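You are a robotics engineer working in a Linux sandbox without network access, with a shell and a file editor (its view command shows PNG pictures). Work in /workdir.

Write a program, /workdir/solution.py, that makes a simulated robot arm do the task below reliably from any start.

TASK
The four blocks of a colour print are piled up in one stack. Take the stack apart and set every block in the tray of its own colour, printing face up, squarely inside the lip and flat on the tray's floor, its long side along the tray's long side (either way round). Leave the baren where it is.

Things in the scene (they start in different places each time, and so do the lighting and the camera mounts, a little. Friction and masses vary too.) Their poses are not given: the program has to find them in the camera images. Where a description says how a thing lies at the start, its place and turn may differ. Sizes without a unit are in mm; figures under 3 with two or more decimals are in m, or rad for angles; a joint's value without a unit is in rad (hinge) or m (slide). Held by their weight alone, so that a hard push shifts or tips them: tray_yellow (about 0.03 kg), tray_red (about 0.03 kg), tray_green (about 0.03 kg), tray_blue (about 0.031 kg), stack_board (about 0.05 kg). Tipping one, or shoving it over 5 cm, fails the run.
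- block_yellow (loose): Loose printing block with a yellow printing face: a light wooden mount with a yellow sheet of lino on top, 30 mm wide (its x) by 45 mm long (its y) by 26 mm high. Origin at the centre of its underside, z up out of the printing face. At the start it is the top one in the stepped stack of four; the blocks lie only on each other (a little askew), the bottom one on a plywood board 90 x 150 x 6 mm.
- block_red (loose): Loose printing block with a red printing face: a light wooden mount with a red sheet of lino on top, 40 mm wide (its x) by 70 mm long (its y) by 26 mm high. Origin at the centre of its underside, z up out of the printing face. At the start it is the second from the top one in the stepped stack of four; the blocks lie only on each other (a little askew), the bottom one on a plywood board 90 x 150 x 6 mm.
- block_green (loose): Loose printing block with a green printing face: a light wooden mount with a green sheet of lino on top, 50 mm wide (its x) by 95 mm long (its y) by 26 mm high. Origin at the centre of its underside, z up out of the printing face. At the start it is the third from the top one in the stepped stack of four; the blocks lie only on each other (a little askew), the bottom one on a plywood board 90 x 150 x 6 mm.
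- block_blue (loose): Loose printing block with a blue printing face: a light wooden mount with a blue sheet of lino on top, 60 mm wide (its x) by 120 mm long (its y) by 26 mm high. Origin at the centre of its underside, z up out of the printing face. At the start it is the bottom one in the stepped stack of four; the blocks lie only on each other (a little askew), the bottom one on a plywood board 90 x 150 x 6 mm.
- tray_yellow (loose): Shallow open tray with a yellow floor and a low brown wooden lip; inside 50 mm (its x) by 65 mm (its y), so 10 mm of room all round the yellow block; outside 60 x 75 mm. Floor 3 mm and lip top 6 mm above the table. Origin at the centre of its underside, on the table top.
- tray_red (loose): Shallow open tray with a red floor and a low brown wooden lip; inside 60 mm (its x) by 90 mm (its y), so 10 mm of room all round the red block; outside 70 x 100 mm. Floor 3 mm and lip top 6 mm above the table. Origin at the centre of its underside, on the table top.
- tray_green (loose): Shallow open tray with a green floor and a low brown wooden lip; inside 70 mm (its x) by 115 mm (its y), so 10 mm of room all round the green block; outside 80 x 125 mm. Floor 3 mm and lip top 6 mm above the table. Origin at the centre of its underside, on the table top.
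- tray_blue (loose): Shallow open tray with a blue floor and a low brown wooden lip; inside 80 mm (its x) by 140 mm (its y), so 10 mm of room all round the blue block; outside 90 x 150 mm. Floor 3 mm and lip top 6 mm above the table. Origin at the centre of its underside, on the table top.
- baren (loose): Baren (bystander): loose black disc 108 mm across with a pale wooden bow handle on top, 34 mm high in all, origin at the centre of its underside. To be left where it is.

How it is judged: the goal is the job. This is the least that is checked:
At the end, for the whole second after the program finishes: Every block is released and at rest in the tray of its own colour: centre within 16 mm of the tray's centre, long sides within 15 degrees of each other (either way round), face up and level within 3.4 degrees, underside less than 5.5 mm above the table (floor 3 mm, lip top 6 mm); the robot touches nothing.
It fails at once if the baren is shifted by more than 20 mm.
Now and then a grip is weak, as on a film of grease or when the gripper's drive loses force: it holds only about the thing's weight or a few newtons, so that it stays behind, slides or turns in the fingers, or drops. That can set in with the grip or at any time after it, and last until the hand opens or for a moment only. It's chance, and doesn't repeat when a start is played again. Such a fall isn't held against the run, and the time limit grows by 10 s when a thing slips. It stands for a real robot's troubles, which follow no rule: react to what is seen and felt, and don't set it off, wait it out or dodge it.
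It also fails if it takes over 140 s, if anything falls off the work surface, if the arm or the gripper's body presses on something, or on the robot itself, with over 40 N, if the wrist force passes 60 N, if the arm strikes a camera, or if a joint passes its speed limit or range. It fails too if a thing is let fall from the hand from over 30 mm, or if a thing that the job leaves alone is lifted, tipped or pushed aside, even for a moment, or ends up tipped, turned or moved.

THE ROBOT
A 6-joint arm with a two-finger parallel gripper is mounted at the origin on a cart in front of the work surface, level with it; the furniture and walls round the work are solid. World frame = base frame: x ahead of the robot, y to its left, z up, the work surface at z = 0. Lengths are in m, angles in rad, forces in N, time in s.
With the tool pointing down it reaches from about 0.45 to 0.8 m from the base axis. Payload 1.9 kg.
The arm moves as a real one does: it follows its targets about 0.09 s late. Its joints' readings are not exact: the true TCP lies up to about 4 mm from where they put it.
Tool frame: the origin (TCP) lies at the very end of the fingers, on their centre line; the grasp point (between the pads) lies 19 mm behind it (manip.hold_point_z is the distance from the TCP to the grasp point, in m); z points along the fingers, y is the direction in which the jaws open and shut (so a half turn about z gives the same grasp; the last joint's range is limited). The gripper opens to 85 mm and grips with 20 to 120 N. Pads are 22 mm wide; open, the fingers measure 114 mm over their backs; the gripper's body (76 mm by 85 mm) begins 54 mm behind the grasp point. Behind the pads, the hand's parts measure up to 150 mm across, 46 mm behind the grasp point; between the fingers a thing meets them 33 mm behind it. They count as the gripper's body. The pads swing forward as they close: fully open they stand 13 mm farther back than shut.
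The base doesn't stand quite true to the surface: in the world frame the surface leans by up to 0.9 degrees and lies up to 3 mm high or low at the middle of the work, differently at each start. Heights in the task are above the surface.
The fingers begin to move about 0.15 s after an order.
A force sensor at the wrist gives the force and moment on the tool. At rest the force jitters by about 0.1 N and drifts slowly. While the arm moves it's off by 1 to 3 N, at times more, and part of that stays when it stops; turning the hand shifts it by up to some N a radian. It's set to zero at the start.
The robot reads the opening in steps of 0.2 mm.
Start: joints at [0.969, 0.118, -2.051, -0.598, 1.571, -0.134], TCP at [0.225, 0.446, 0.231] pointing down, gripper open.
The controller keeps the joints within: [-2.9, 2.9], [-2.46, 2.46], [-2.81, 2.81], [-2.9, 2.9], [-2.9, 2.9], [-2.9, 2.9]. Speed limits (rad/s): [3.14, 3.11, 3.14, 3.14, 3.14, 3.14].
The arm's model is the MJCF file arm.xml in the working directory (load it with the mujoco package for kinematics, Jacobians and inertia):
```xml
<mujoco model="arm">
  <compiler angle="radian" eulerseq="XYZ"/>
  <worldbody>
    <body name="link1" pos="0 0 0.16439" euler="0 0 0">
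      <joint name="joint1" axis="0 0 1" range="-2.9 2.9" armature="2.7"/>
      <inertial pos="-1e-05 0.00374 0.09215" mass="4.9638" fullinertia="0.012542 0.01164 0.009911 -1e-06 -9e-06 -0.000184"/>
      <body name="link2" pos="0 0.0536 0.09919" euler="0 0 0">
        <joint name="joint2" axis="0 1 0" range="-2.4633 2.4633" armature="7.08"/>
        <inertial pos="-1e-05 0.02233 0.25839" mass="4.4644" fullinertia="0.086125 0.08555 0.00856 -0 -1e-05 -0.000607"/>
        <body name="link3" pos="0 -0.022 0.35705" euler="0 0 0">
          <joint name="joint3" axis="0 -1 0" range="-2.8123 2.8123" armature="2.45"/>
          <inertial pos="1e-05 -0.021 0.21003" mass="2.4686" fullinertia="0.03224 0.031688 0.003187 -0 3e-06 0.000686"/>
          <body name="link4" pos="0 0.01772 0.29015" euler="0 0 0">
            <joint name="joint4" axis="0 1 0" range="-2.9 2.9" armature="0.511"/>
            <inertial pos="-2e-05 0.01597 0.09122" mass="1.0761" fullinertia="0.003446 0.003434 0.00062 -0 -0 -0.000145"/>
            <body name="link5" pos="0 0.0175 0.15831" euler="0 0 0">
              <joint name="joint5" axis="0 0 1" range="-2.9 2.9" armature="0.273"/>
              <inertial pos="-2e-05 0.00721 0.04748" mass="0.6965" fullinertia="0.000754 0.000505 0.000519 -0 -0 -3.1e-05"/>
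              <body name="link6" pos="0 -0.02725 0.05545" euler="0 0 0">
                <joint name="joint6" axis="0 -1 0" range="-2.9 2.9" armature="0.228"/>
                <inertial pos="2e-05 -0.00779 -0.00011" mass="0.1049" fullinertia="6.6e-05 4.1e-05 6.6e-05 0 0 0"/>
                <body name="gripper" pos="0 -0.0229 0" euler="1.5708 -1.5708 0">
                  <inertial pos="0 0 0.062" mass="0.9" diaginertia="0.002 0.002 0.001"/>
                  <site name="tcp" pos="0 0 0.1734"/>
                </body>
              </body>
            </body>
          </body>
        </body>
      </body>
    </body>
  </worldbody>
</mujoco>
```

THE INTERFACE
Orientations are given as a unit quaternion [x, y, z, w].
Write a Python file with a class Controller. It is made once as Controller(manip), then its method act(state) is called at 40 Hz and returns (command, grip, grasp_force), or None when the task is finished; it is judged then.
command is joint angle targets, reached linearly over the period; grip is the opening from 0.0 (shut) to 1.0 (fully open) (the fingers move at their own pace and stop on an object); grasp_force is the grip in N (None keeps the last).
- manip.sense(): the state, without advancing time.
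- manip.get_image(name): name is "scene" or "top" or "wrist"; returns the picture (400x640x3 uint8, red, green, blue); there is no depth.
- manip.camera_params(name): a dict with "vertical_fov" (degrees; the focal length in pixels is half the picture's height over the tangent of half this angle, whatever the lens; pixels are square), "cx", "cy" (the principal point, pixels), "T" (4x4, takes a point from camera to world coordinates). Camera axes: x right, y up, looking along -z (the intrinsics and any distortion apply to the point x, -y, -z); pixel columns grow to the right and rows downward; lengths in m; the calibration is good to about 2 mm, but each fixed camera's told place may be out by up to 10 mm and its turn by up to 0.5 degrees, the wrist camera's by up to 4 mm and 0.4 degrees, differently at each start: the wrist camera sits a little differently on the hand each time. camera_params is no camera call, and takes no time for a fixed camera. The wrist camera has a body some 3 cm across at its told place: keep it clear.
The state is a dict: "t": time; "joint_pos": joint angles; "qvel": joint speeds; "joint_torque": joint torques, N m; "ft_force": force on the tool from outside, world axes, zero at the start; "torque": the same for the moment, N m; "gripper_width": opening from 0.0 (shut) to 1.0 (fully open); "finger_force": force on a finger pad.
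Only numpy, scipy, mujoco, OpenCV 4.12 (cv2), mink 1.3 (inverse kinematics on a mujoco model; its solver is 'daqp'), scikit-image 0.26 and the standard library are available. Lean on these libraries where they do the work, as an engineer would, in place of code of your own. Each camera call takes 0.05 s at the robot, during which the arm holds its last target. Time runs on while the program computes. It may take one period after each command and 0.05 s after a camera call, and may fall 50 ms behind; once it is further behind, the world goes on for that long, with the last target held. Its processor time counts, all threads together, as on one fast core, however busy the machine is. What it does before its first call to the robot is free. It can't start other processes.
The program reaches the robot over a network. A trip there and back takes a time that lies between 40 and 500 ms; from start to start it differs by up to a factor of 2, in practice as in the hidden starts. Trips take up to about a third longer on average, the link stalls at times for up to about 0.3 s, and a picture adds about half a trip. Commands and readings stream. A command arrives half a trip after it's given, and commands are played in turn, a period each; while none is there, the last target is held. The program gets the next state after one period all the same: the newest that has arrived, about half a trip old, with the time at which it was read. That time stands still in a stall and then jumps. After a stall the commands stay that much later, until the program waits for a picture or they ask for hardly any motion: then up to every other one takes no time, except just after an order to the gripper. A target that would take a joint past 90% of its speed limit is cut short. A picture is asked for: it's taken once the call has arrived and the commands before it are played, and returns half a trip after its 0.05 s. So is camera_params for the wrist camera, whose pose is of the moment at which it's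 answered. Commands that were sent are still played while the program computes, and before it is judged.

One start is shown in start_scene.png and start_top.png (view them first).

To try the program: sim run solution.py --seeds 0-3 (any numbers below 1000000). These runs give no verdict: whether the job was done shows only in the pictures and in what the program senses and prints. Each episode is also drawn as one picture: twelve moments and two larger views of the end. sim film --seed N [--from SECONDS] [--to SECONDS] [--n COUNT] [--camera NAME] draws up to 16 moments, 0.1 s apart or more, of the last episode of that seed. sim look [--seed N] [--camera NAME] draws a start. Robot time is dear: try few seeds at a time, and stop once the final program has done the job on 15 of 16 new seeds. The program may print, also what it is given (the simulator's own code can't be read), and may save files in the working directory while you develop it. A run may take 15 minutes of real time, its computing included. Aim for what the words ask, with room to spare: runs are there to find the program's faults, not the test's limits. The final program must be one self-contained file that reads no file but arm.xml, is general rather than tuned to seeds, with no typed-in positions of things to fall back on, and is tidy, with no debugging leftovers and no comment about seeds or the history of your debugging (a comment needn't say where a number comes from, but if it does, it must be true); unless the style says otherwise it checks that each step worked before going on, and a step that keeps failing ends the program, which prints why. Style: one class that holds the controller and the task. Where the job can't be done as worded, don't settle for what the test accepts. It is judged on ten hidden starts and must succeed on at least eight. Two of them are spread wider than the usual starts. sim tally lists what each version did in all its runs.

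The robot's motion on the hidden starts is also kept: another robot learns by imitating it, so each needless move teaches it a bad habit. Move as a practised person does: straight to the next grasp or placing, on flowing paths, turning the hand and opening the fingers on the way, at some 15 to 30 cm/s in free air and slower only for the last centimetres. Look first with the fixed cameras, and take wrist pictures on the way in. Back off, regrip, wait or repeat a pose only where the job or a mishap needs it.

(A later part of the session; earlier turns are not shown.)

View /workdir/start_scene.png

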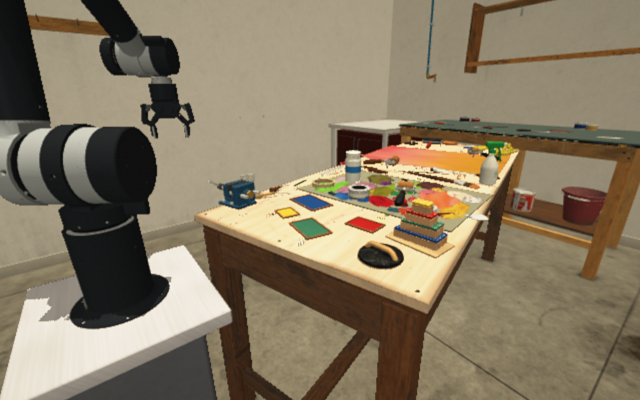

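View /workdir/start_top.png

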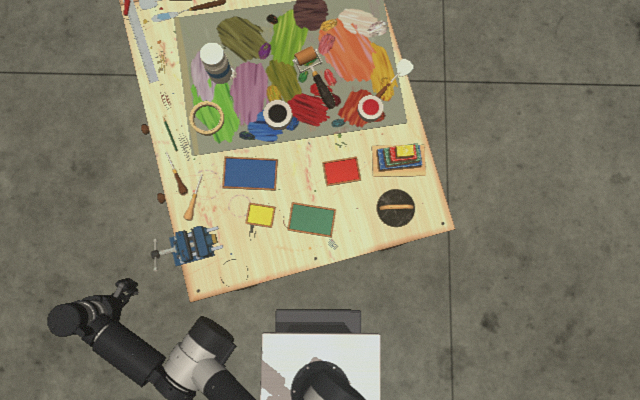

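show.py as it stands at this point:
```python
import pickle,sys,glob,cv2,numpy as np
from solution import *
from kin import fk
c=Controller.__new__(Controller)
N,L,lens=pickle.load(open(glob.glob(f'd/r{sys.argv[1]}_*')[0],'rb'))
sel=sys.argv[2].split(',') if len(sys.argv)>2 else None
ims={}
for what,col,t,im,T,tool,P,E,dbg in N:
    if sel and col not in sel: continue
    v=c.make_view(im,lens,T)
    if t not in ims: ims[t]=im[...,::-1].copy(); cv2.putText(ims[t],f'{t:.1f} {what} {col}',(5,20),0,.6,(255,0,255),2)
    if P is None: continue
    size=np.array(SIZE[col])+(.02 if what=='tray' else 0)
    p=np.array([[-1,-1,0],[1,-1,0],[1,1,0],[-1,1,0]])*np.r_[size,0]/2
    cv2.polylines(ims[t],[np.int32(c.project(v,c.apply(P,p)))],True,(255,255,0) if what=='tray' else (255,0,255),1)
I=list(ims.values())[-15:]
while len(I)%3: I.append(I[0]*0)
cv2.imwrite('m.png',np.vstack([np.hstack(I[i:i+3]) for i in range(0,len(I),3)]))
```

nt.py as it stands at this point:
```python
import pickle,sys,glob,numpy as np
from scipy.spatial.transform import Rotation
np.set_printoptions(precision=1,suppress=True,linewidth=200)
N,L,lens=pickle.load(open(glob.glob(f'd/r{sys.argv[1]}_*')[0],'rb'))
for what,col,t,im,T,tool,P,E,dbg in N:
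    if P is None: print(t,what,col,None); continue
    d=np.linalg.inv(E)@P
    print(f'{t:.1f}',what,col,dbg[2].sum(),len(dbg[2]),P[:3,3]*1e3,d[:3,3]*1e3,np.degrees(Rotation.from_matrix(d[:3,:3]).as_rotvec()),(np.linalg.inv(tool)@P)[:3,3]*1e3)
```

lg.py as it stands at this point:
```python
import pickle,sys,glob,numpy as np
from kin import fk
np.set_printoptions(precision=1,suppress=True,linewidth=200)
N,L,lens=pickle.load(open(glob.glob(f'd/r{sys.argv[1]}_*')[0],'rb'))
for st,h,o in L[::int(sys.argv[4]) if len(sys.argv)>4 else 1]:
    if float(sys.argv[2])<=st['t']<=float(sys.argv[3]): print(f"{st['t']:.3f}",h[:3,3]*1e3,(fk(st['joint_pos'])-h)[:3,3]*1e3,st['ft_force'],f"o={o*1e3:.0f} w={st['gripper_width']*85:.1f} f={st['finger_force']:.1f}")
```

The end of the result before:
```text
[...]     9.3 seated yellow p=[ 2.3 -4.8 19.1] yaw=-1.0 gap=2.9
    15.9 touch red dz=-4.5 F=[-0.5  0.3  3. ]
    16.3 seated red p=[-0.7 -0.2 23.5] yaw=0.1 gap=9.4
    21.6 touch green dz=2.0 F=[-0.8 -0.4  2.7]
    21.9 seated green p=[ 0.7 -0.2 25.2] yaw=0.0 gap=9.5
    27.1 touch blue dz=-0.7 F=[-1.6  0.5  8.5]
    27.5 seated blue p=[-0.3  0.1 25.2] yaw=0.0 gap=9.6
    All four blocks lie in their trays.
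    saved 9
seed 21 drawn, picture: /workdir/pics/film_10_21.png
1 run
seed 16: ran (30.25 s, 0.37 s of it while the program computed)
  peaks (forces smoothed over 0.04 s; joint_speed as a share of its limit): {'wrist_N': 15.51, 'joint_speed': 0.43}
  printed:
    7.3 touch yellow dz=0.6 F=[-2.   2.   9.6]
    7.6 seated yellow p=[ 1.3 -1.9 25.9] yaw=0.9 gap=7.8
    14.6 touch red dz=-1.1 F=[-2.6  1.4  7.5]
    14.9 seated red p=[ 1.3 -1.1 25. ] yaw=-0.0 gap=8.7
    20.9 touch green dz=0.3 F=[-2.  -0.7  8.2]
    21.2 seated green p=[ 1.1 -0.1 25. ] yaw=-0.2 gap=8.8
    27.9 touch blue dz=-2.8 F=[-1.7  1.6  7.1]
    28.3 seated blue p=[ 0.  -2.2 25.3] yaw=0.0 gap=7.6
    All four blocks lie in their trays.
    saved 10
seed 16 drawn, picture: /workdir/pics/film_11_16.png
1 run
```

```bash
cd /workdir; python show.py 7 green; cp m.png m1.png; python show.py 9 yellow,red; python nt.py 9; python lg.py 9 6.6 9.3 2
```

View /workdir/m1.png

View /workdir/m.png

```text
3.2 stack yellow 60 60 [ 519.4 -110.8  114.2] [ 4.4 13.7  4.2] [ 0.  -0.   2.8] [13.9  3.9 46.6]
6.9 held yellow 62 62 [347.  313.7  90.6] [-0.6 -0.7  0.1] [ 0.3 -0.   0. ] [ -0.7  -0.6 -16.1]
6.9 tray yellow 41 41 [344.6 317.3  11.3] [ 1.9 -2.3  4.1] [ 0.  -0.   0.3] [-3.9  2.4 63.1]
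7.7 held yellow 62 62 [345.7 316.8  90. ] [0.  0.1 0.1] [ 0.1 -0.  -0. ] [ -0.6  -0.6 -16.2]
7.7 tray yellow 41 42 [344.8 316.8   6.4] [-0.3  0.5 -4.9] [-0.  -0.   0.2] [-0.4  0.4 67.3]
9.1333 placed yellow None
9.3 found yellow 26 26 [343.9 322.   25.5] [ 1.7 -4.9 -6.6] [-4.6 -2.4  1.1] [-5.7  1.5 -9.8]
9.3 tray yellow 43 43 [345.4 316.9   6.4] [-0.6 -0.2 -0. ] [-0. -0.  0.] [-0.8 -0.8  9.2]
11.9 stack red 96 96 [ 520.5 -108.5   88. ] [-1.  -2.3 -0.3] [ 0.1 -0.  -3.8] [-0.6 -2.1 50.6]
14.7 held red 92 92 [432.1 117.4  91.3] [ 0.  -1.3  0.3] [ 0.6 -0.1 -0.1] [ -1.3  -0.5 -16.3]
14.7 tray red 49 50 [430.7 117.8  10.6] [ 1.5 -1.6  3.4] [ 0.  -0.   0.6] [-1.5  1.  64.4]
16.3 placed red 97 97 [431.2 118.   31.6] [-0.5 -0.2 -0.5] [ 0.4 -0.3  0. ] [ -1.5  -0.8 -16.6]
16.3 tray red 35 40 [430.5 117.9   8.1] [ 0.2 -0.  -2.5] [-0.  -0.   0.1] [-1.  -0.1  6.9]
18.0 stack green 129 129 [ 520.8 -106.6   61.7] [-0.2 -1.9 -0.3] [ 0.1 -0.  -1.3] [-1.4 -0.7 51.1]
20.7 held green 116 116 [561.5 116.1  91.1] [ 0.1 -0.4  0.4] [ 0.6 -0.1  0. ] [ -0.4  -0.4 -16.4]
20.7 tray green 55 55 [560.1 118.    9. ] [-1.8  2.7  1.8] [-0.   0.   0.2] [-2.5  0.9 65.8]
21.9 placed green 131 131 [560.6 118.1  31.4] [-0.5  0.  -5.5] [ 0.4 -0.5 -0. ] [ -0.1  -1.1 -11.9]
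21.9 tray green 47 48 [559.9 118.2   6.3] [-0.1  0.2 -2.7] [ 0.   0.  -0.1] [-0.  -0.5 13.3]
23.5 stack blue 162 162 [ 521.9 -109.3   35.3] [-1.4  2.5 -0.3] [ 0.2 -0.  -0.5] [ 3.8 -1.8 51.3]
26.1 held blue 118 118 [ 646.  -216.    93.1] [-0.  -1.1  0.9] [ 0.7 -0.  -0.1] [ -1.1  -0.5 -16.9]
26.1 tray blue 60 60 [ 642.7 -212.3    7.5] [-2.6  4.4  0.3] [0.  0.  0.1] [-5.2  2.8 68.6]
27.5 placed blue 125 125 [ 643.1 -212.2   32.5] [-0.5 -0.1 -0.3] [ 0.4 -0.2  0. ] [ -1.1  -0.6 -17.1]
27.5 tray blue 59 59 [ 643.4 -212.4    7.3] [ 0.7 -0.1 -0.2] [ 0. -0.  0.] [-0.7 -0.8  8. ]
Traceback (most recent call last):
  File "/workdir/show.py", line 2, in <module>
    from solution import *
  File "/workdir/solution.py", line 11, in <module>
    import mink
  File "/workdir/nt.py", line 2, in <module>
  File "scipy/spatial/_ckdtree.pyx", line 11, in init scipy.spatial._ckdtree
Traceback (most recent call last):
  File "/workdir/show.py", line 2, in <module>
    from solution import *
  File "/workdir/solution.py", line 11, in <module>
    import mink
  File "/workdir/nt.py", line 2, in <module>
  File "scipy/spatial/_ckdtree.pyx", line 11, in init scipy.spatial._ckdtree
Traceback (most recent call last):
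  File "/workdir/lg.py", line 2, in <module>
    from kin import fk
  File "/workdir/kin.py", line 1, in <module>
    import numpy as np, mujoco
  File "/workdir/nt.py", line 2, in <module>
  File "scipy/spatial/_ckdtree.pyx", line 11, in init scipy.spatial._ckdtree
```

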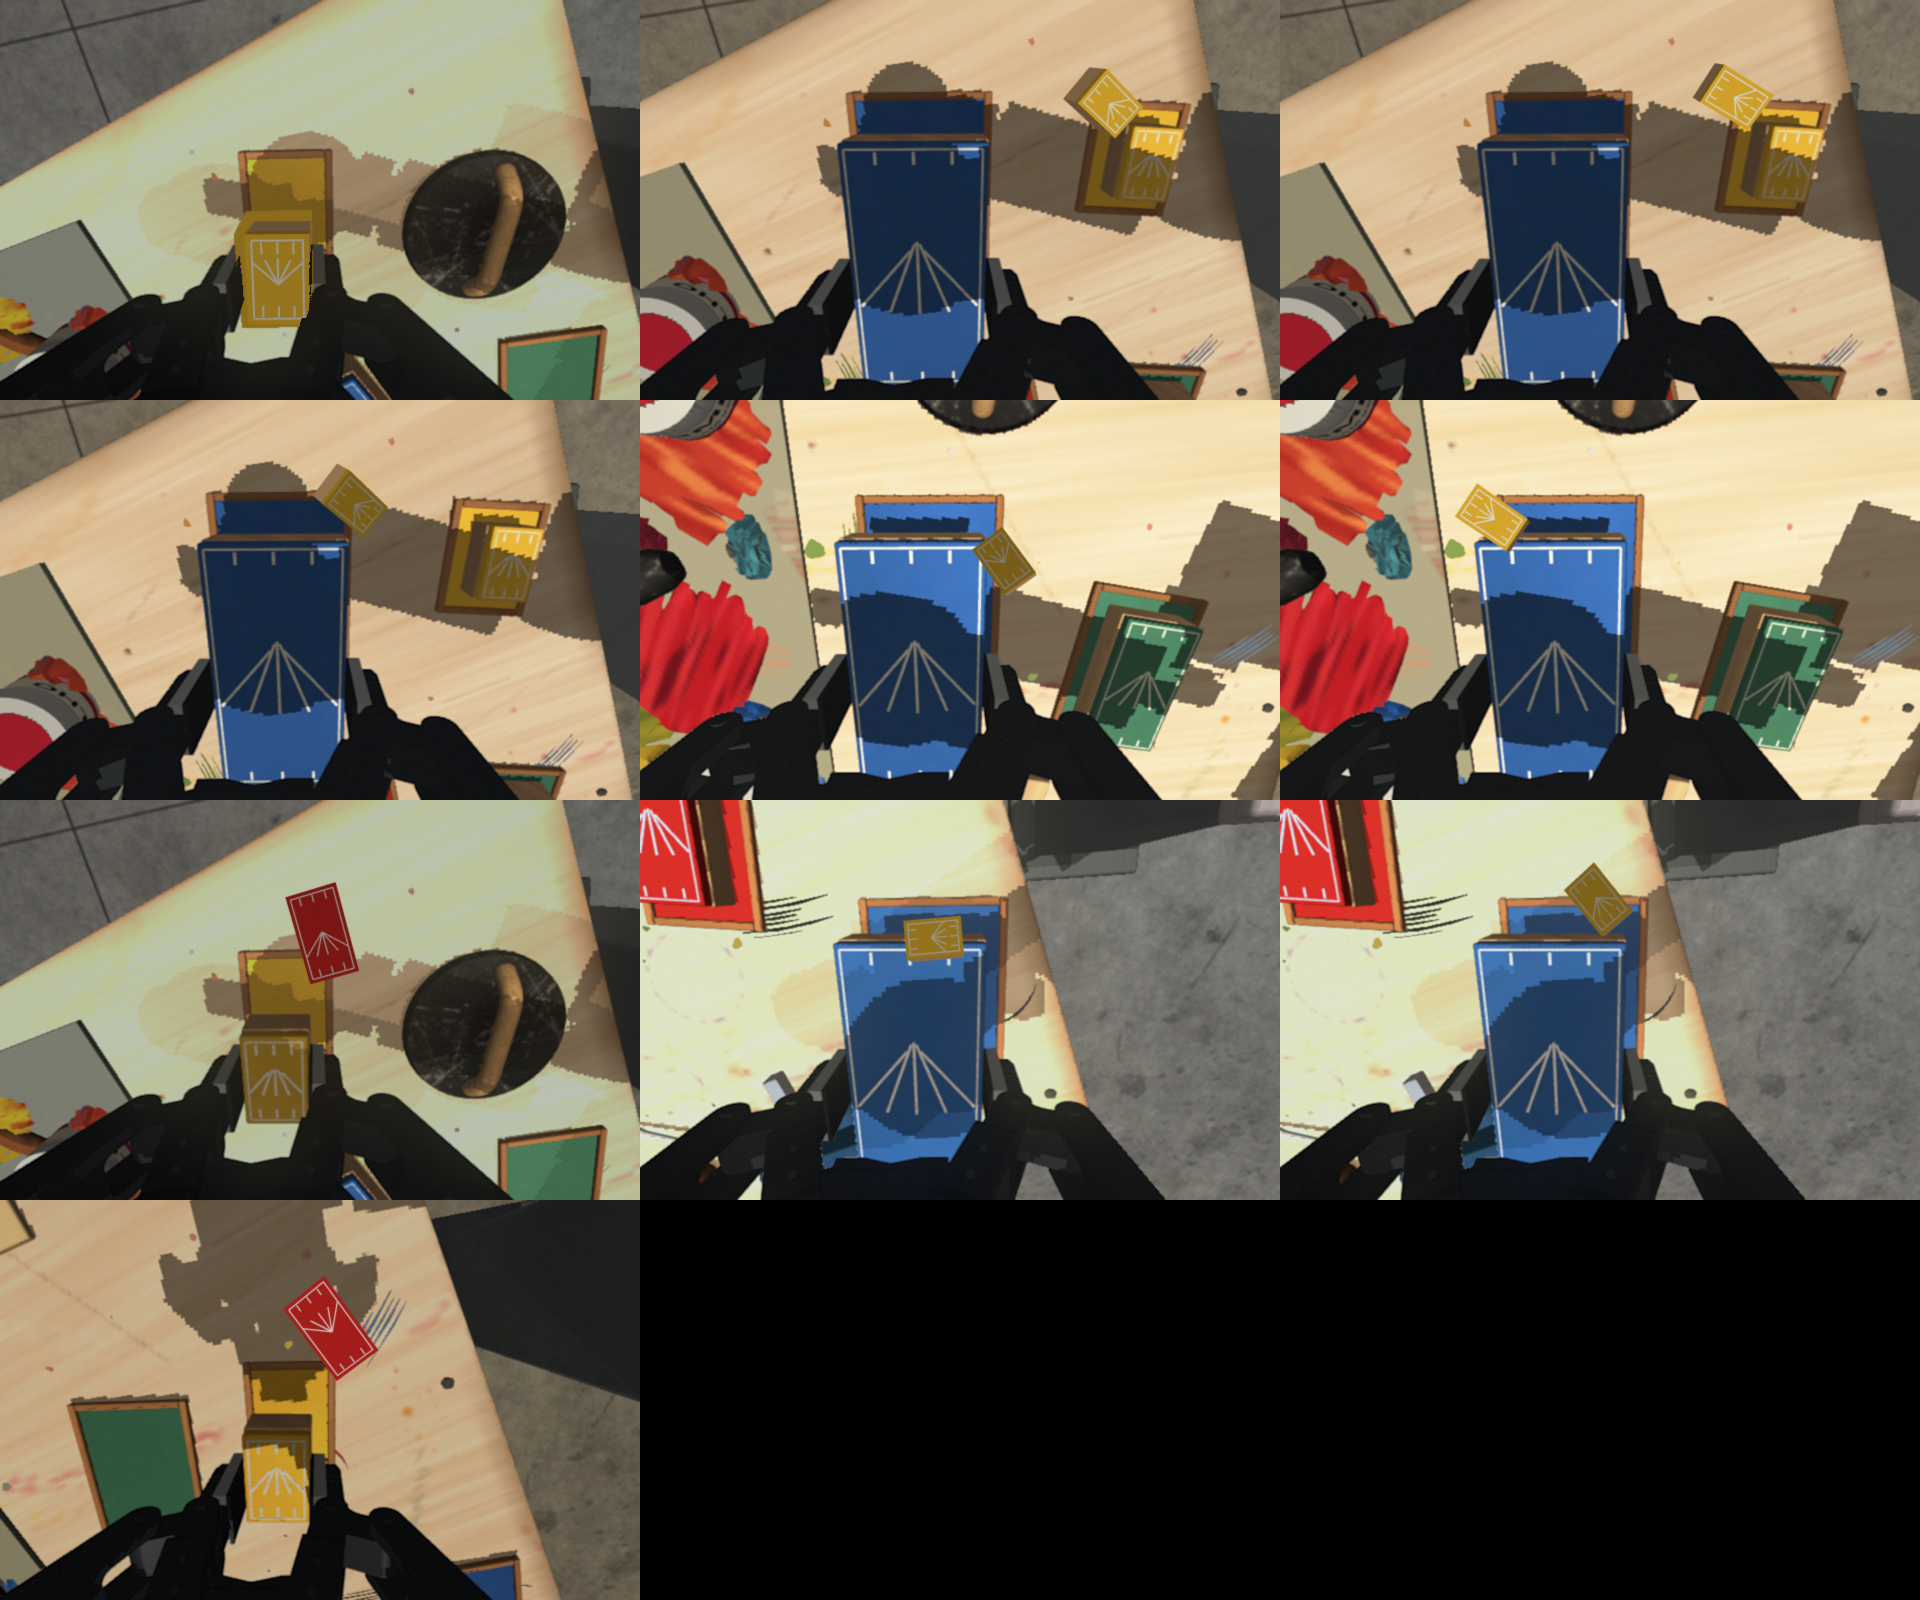

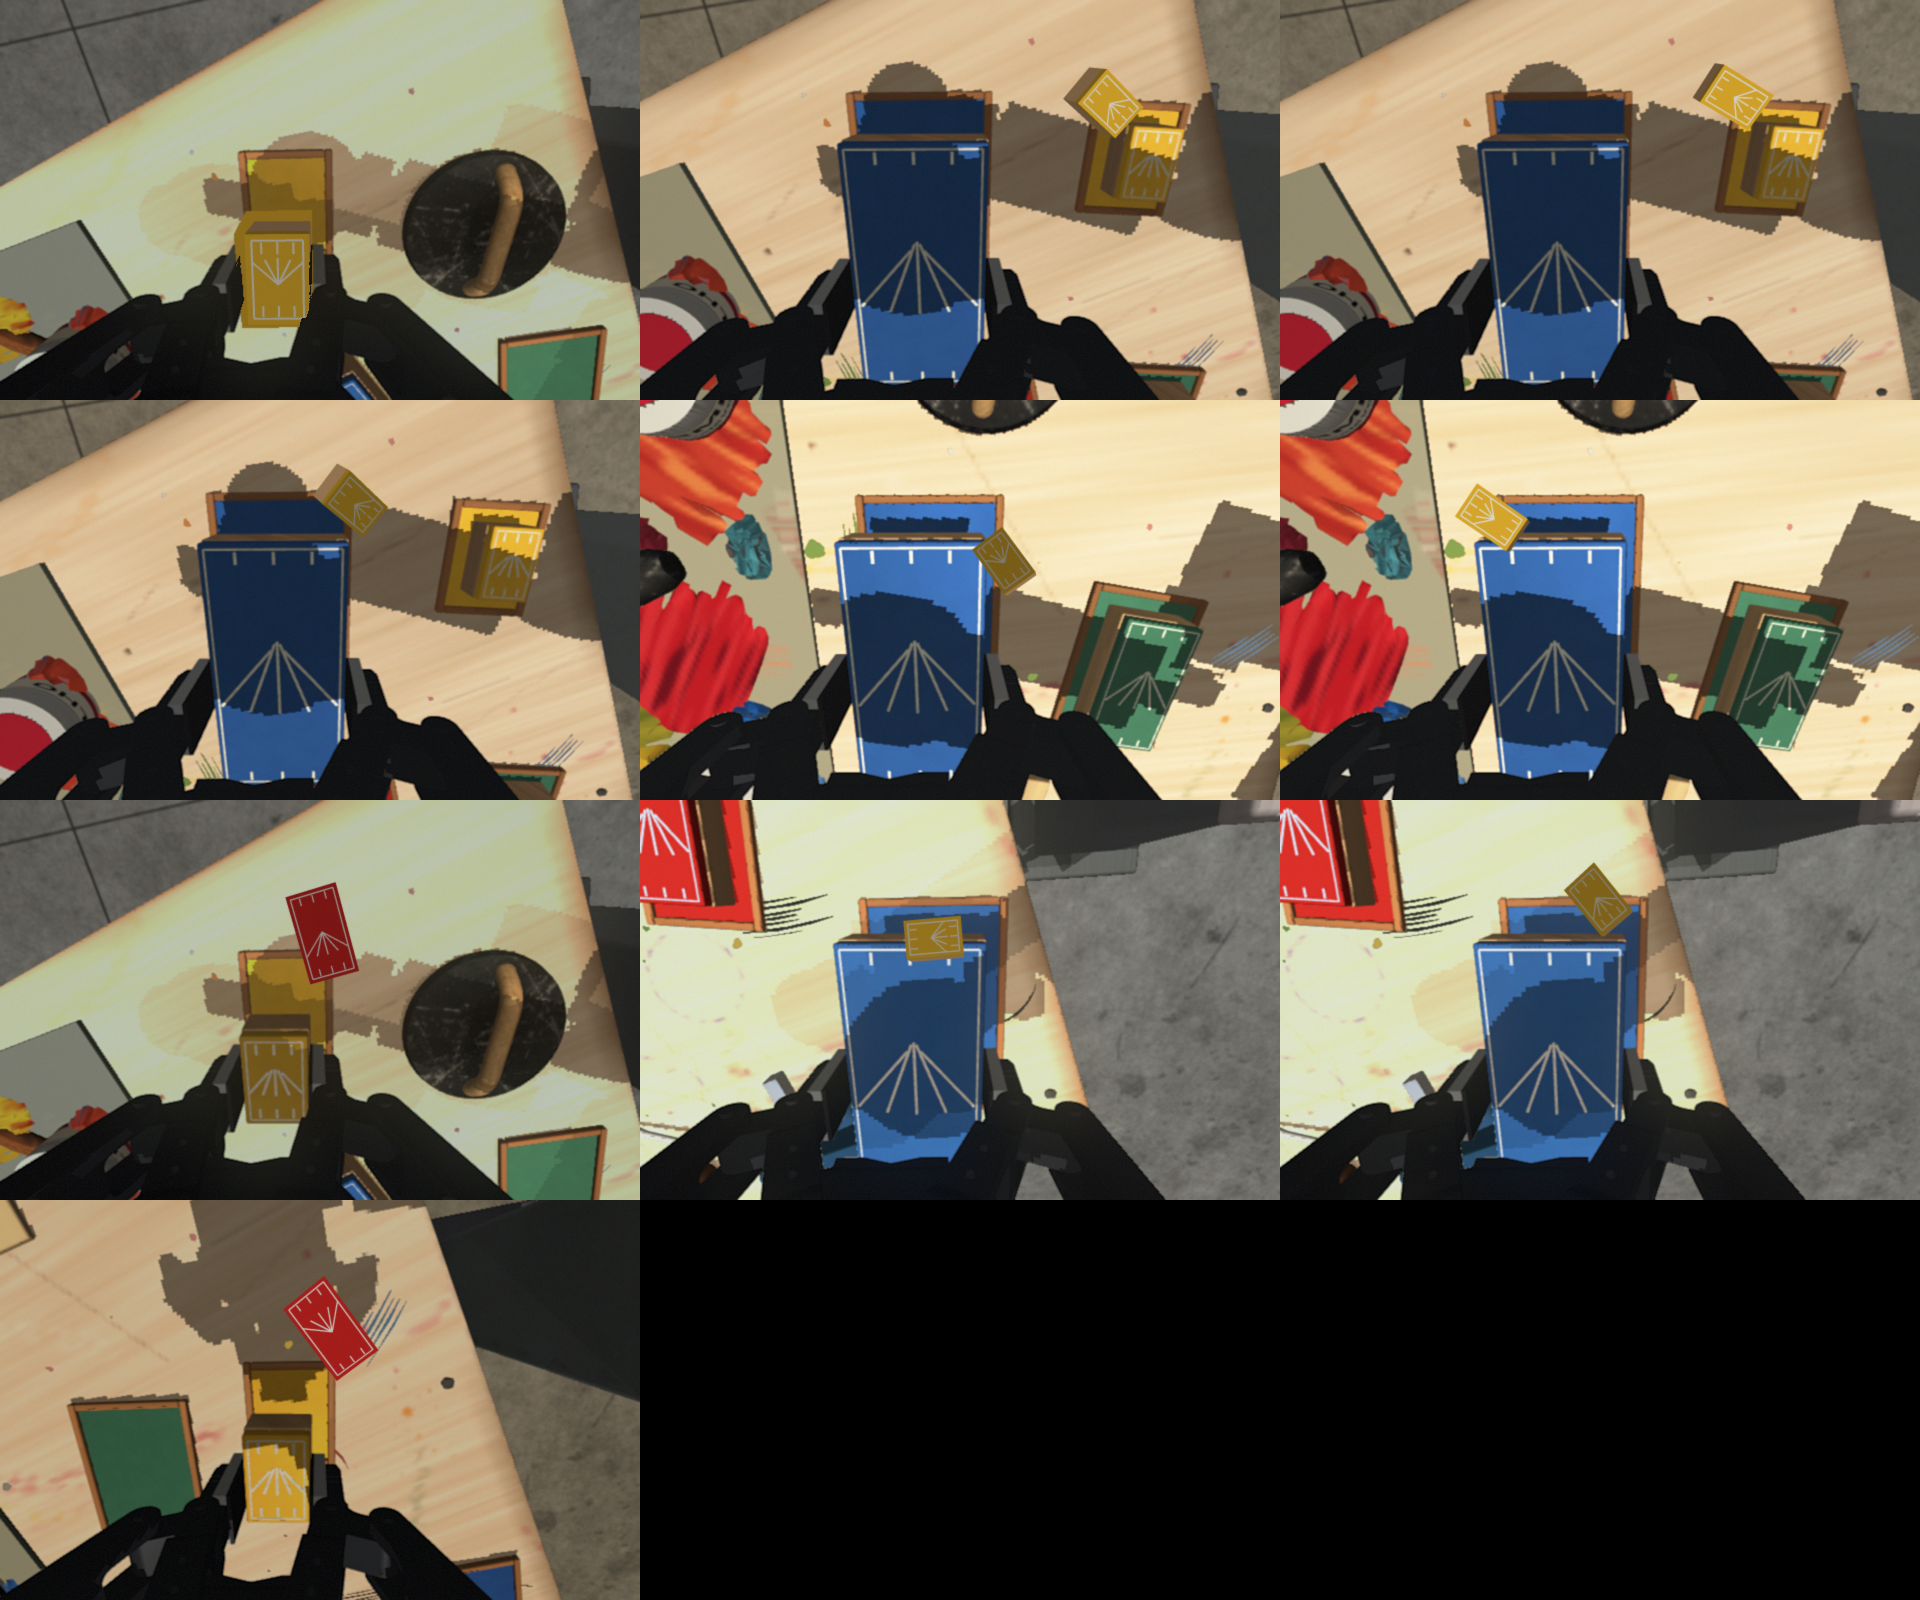

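```bash
cd /workdir; mv nt.py notes_dump.py; rm -rf __pycache__; python show.py 7 green; cp m.png m1.png; python show.py 9 yellow,red; python lg.py 9 6.6 9.3 2;  python lg.py 9 21.0 21.9 1
```

View /workdir/m1.png

View /workdir/m.png

```text
6.642 [346.4 313.8  74.4] [  4.2 -14.3   1.8] [-0.6  0.5 -1.1] o=0 w=29.2 f=21.9
6.692 [346.1 314.7  74.2] [  2.6 -10.    1.1] [-0.8 -0.  -0.1] o=0 w=29.2 f=21.9
6.742 [346.  314.7  74.2] [ 1.4 -6.3  0.6] [-0.7 -0.  -0.5] o=0 w=29.2 f=21.9
6.917 [346.  314.8  73.8] [ 0.3 -1.4  0.6] [-0.  -0.  -0.6] o=0 w=29.2 f=21.9
6.967 [345.7 315.   72.1] [ 0.6 -1.5  2.3] [ 0.1 -0.2 -0.5] o=0 w=29.2 f=21.9
7.017 [345.3 315.5  68.2] [ 1.  -1.8  6.2] [ 0.1 -0.1 -0.3] o=0 w=29.2 f=21.9
7.067 [344.8 316.   62. ] [ 1.6 -2.  12.1] [ 0.1 -0.7 -0.5] o=0 w=29.2 f=21.9
7.117 [344.3 316.4  53.7] [ 2.3 -1.6 19.4] [ 0.3 -0.1  0.1] o=0 w=29.2 f=21.9
7.167 [344.1 316.7  44.3] [ 3.1 -0.7 26.3] [0.3 0.2 0.3] o=0 w=29.2 f=21.9
7.217 [344.  316.8  36. ] [ 3.8  0.5 29.9] [-1.  -1.7  2. ] o=0 w=29.2 f=22.0
7.267 [344.  316.8  62.6] [ 4.   0.9 -4.2] [-0.2 -7.4  0.8] o=0 w=29.2 f=22.1
7.317 [344.2 316.6  63.5] [  3.5   1.1 -14.5] [ 1.3 -0.2 -0.7] o=0 w=29.2 f=21.9
7.367 [344.6 316.1  66.2] [  0.2  -0.3 -23.9] [ 0.3 -1.  -5.5] o=0 w=29.2 f=21.9
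7.417 [345.3 315.5  70. ] [ -2.9  -1.  -22.5] [-0.8 -0.9 -2.5] o=0 w=29.2 f=21.9
7.467 [345.8 314.9  72.9] [ -1.7   0.7 -14.9] [0.8 0.5 1.1] o=0 w=29.2 f=21.9
7.517 [346.  314.7  74.1] [-0.6  1.8 -8.8] [ 0.4 -0.1  1.4] o=0 w=29.2 f=21.9
7.567 [346.  314.7  74.2] [-0.9  1.6 -5.3] [0.1 0.1 0.3] o=0 w=29.2 f=21.9
7.617 [346.  314.7  74.2] [-1.1  1.5 -2.8] [-0.6 -0.   0.5] o=0 w=29.2 f=21.9
7.783 [346.  314.8  73.8] [-1.2  1.4 -0.4] [0.4 0.2 0. ] o=0 w=29.2 f=21.9
7.833 [345.8 314.9  72. ] [-1.2  1.1  1.2] [ 0.3  0.4 -0.2] o=0 w=29.2 f=21.9
7.883 [345.5 315.2  68.1] [-0.8  0.6  5.1] [ 0.3  0.2 -0.4] o=0 w=29.2 f=21.9
7.933 [345.1 315.6  62. ] [-0.2  0.1 11.2] [ 0.3  0.2 -0.1] o=0 w=29.2 f=21.9
7.983 [344.7 316.   53.6] [ 0.5 -0.2 19. ] [-0.3  0.2 -0. ] o=0 w=29.2 f=21.9
8.033 [344.4 316.2  43.7] [ 2.   0.4 27.1] [-0.1 -0.6  0.6] o=0 w=29.2 f=21.9
8.083 [344.3 316.3  34.5] [ 3.5  1.1 32. ] [-0.5 -6.   2. ] o=0 w=29.2 f=22.0
8.133 [344.2 316.4  27.3] [ 4.1  1.1 31.6] [-1.  -3.9  1.6] o=0 w=29.2 f=22.0
8.183 [344.2 316.4  22.4] [ 3.9  1.  26.9] [ 0.4 -0.1  0.3] o=0 w=29.2 f=21.9
8.233 [344.2 316.4  19.6] [ 3.4  0.6 19.4] [ 1.2 -0.4 -1. ] o=0 w=29.2 f=21.9
8.283 [344.2 316.4  18.5] [ 2.3  0.1 11.3] [ 0.4 -0.4 -2. ] o=0 w=29.2 f=21.9
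8.333 [344.2 316.4  17.8] [ 1.3 -0.4  5.1] [ 0.1 -0.6 -2.2] o=0 w=29.2 f=21.9
8.383 [344.2 316.4  17.2] [ 0.7 -0.8  1.8] [ 0.4 -0.5 -1.8] o=0 w=29.2 f=21.9
8.433 [344.2 316.4  16.6] [ 0.7 -0.6  1.1] [-0.1 -0.4 -1.1] o=0 w=29.2 f=21.9
8.483 [344.2 316.4  16. ] [ 1.1 -0.1  1.9] [-0.3 -0.5 -0.2] o=0 w=29.2 f=21.9
8.533 [344.2 316.4  15.4] [1.5 0.3 3. ] [0.1 0.  0.2] o=0 w=29.2 f=21.9
8.583 [344.2 316.4  14.8] [1.8 0.5 3.6] [-0.1 -0.3 -0.1] o=0 w=29.2 f=21.9
8.633 [344.2 316.4  14.2] [1.8 0.6 3.7] [-0.  -0.3 -0.6] o=0 w=29.2 f=21.9
8.683 [344.2 316.4  13.6] [1.6 0.5 3.5] [ 0.1 -0.3 -0.8] o=0 w=29.2 f=21.9
8.733 [344.2 316.4  13. ] [1.4 0.4 3.2] [-0.4 -0.2 -1. ] o=0 w=29.2 f=21.9
8.783 [344.2 316.4  15.8] [ 1.4  0.5 -0.1] [-2.5 -2.3 15. ] o=50 w=29.2 f=23.6
8.833 [344.2 316.4  15.8] [ 1.8  0.8 -0.1] [-2.7 -2.6 17.9] o=50 w=29.2 f=23.9
8.883 [344.2 316.4  15.8] [ 1.9  0.8 -0. ] [-1.4 -1.1  7.4] o=50 w=29.2 f=22.7
8.933 [344.2 316.4  15.8] [1.6 0.6 0.1] [0.6 0.3 2.5] o=50 w=29.2 f=22.2
8.983 [344.2 316.4  15.8] [ 1.2  0.4 -0.1] [0.  0.4 0.2] o=50 w=31.6 f=0.0
21.008 [559.9 117.6  44. ] [ 1.9 -1.8 25.6] [ 0.   0.4 -0.1] o=0 w=49.3 f=13.6
21.033 [559.8 117.6  39.4] [ 2.8 -1.8 28.4] [0.7 0.1 0.7] o=0 w=49.3 f=13.6
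21.058 [559.7 117.7  35.2] [ 3.4 -1.7 30.1] [0.6 0.2 0.4] o=0 w=49.3 f=13.6
21.083 [559.7 117.7  31.6] [ 3.7 -1.7 30.3] [0.9 0.3 0.5] o=0 w=49.3 f=13.6
21.108 [559.7 117.7  28.5] [ 3.7 -1.6 29.4] [0.9 0.2 0.9] o=0 w=49.3 f=13.6
21.133 [559.7 117.8  26. ] [ 3.5 -1.7 27.3] [1.1 0.3 0.1] o=0 w=49.3 f=13.6
21.158 [559.7 117.8  24. ] [ 3.1 -1.6 24.2] [ 0.6 -0.3 -0.9] o=0 w=49.3 f=13.6
21.183 [559.7 117.8  22.6] [ 2.6 -1.4 20.5] [ 0.7 -0.3 -0.7] o=0 w=49.3 f=13.6
21.208 [559.7 117.8  21.7] [ 2.  -1.1 16.4] [ 0.4 -0.5 -1.1] o=0 w=49.3 f=13.6
21.233 [559.7 117.8  21.1] [ 1.4 -0.9 12.4] [ 0.8  0.4 -1.1] o=0 w=49.3 f=13.6
21.258 [559.7 117.8  20.7] [ 0.8 -0.7  8.7] [-0.3 -0.6 -1.9] o=0 w=49.3 f=13.6
21.283 [559.7 117.8  20.4] [ 0.4 -0.6  5.7] [ 0.2  0.4 -1.7] o=0 w=49.3 f=13.6
21.308 [559.7 117.8  20.1] [ 0.  -0.6  3.3] [-0.4 -0.5 -2. ] o=0 w=49.3 f=13.5
21.333 [559.7 117.8  19.8] [-0.1 -0.5  1.7] [-0.2 -0.6 -1.9] o=0 w=49.3 f=13.2
21.358 [559.7 117.8  19.5] [-0.2 -0.4  0.8] [-0.6 -0.4 -2. ] o=0 w=49.3 f=12.5
21.383 [559.7 117.8  19.2] [-0.  -0.3  0.6] [-0.2 -0.2 -1.5] o=0 w=49.3 f=11.1
21.408 [559.7 117.8  18.9] [ 0.2 -0.2  0.8] [-0.7 -0.4 -0.8] o=0 w=49.3 f=7.3
21.433 [559.7 117.8  18.6] [ 0.4 -0.1  1.2] [-0.5 -0.2 -0.3] o=0 w=49.3 f=5.5
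21.458 [559.7 117.8  18.3] [ 0.7 -0.1  1.8] [-0.5  0.2 -0.2] o=0 w=49.3 f=4.5
21.483 [559.7 117.8  18. ] [ 0.9 -0.   2.3] [-0.1 -0.1 -0.5] o=0 w=49.0 f=6.4
21.508 [559.7 117.8  17.7] [1.1 0.  2.8] [-0.3 -0.3  1.5] o=0 w=48.8 f=8.7
21.533 [559.7 117.8  17.4] [1.2 0.1 3.2] [-0.5 -0.3  0.8] o=0 w=48.6 f=11.0
21.558 [559.7 117.8  20.6] [1.3 0.1 0. ] [-0.8 -0.4  2.7] o=70 w=48.6 f=12.4
21.583 [559.7 117.8  20.6] [ 1.4  0.2 -0.1] [-1.2 -0.6  4.2] o=70 w=48.6 f=13.8
21.608 [559.7 117.8  20.6] [ 1.4  0.2 -0.2] [-1.6 -0.5  6.1] o=70 w=48.6 f=15.7
21.633 [559.7 117.8  20.6] [ 1.5  0.2 -0.4] [-1.9 -0.5  8.5] o=70 w=48.6 f=17.6
21.658 [559.7 117.8  20.6] [ 1.4  0.2 -0.7] [-0.2 -0.1 -1. ] o=70 w=48.6 f=16.7
21.683 [559.7 117.8  20.6] [ 1.3  0.3 -0.7] [0.4 0.  1.7] o=70 w=48.6 f=17.1
21.708 [559.7 117.8  20.6] [ 1.1  0.2 -0.7] [ 0.1 -0.3  0.7] o=70 w=48.6 f=17.3
21.733 [559.7 117.8  20.6] [ 0.9  0.3 -0.8] [0.2 0.1 1.9] o=70 w=48.6 f=17.5
21.758 [559.7 117.8  20.6] [ 0.6  0.2 -0.8] [0.4 0.1 2.1] o=70 w=48.6 f=17.8
21.783 [559.7 117.8  20.6] [ 0.4  0.2 -1. ] [-0.2  0.1  0.2] o=70 w=50.8 f=0.0
21.808 [559.7 117.8  20.6] [ 0.2  0.2 -1.1] [-0.4 -0.2  0.1] o=70 w=54.3 f=0.0
```

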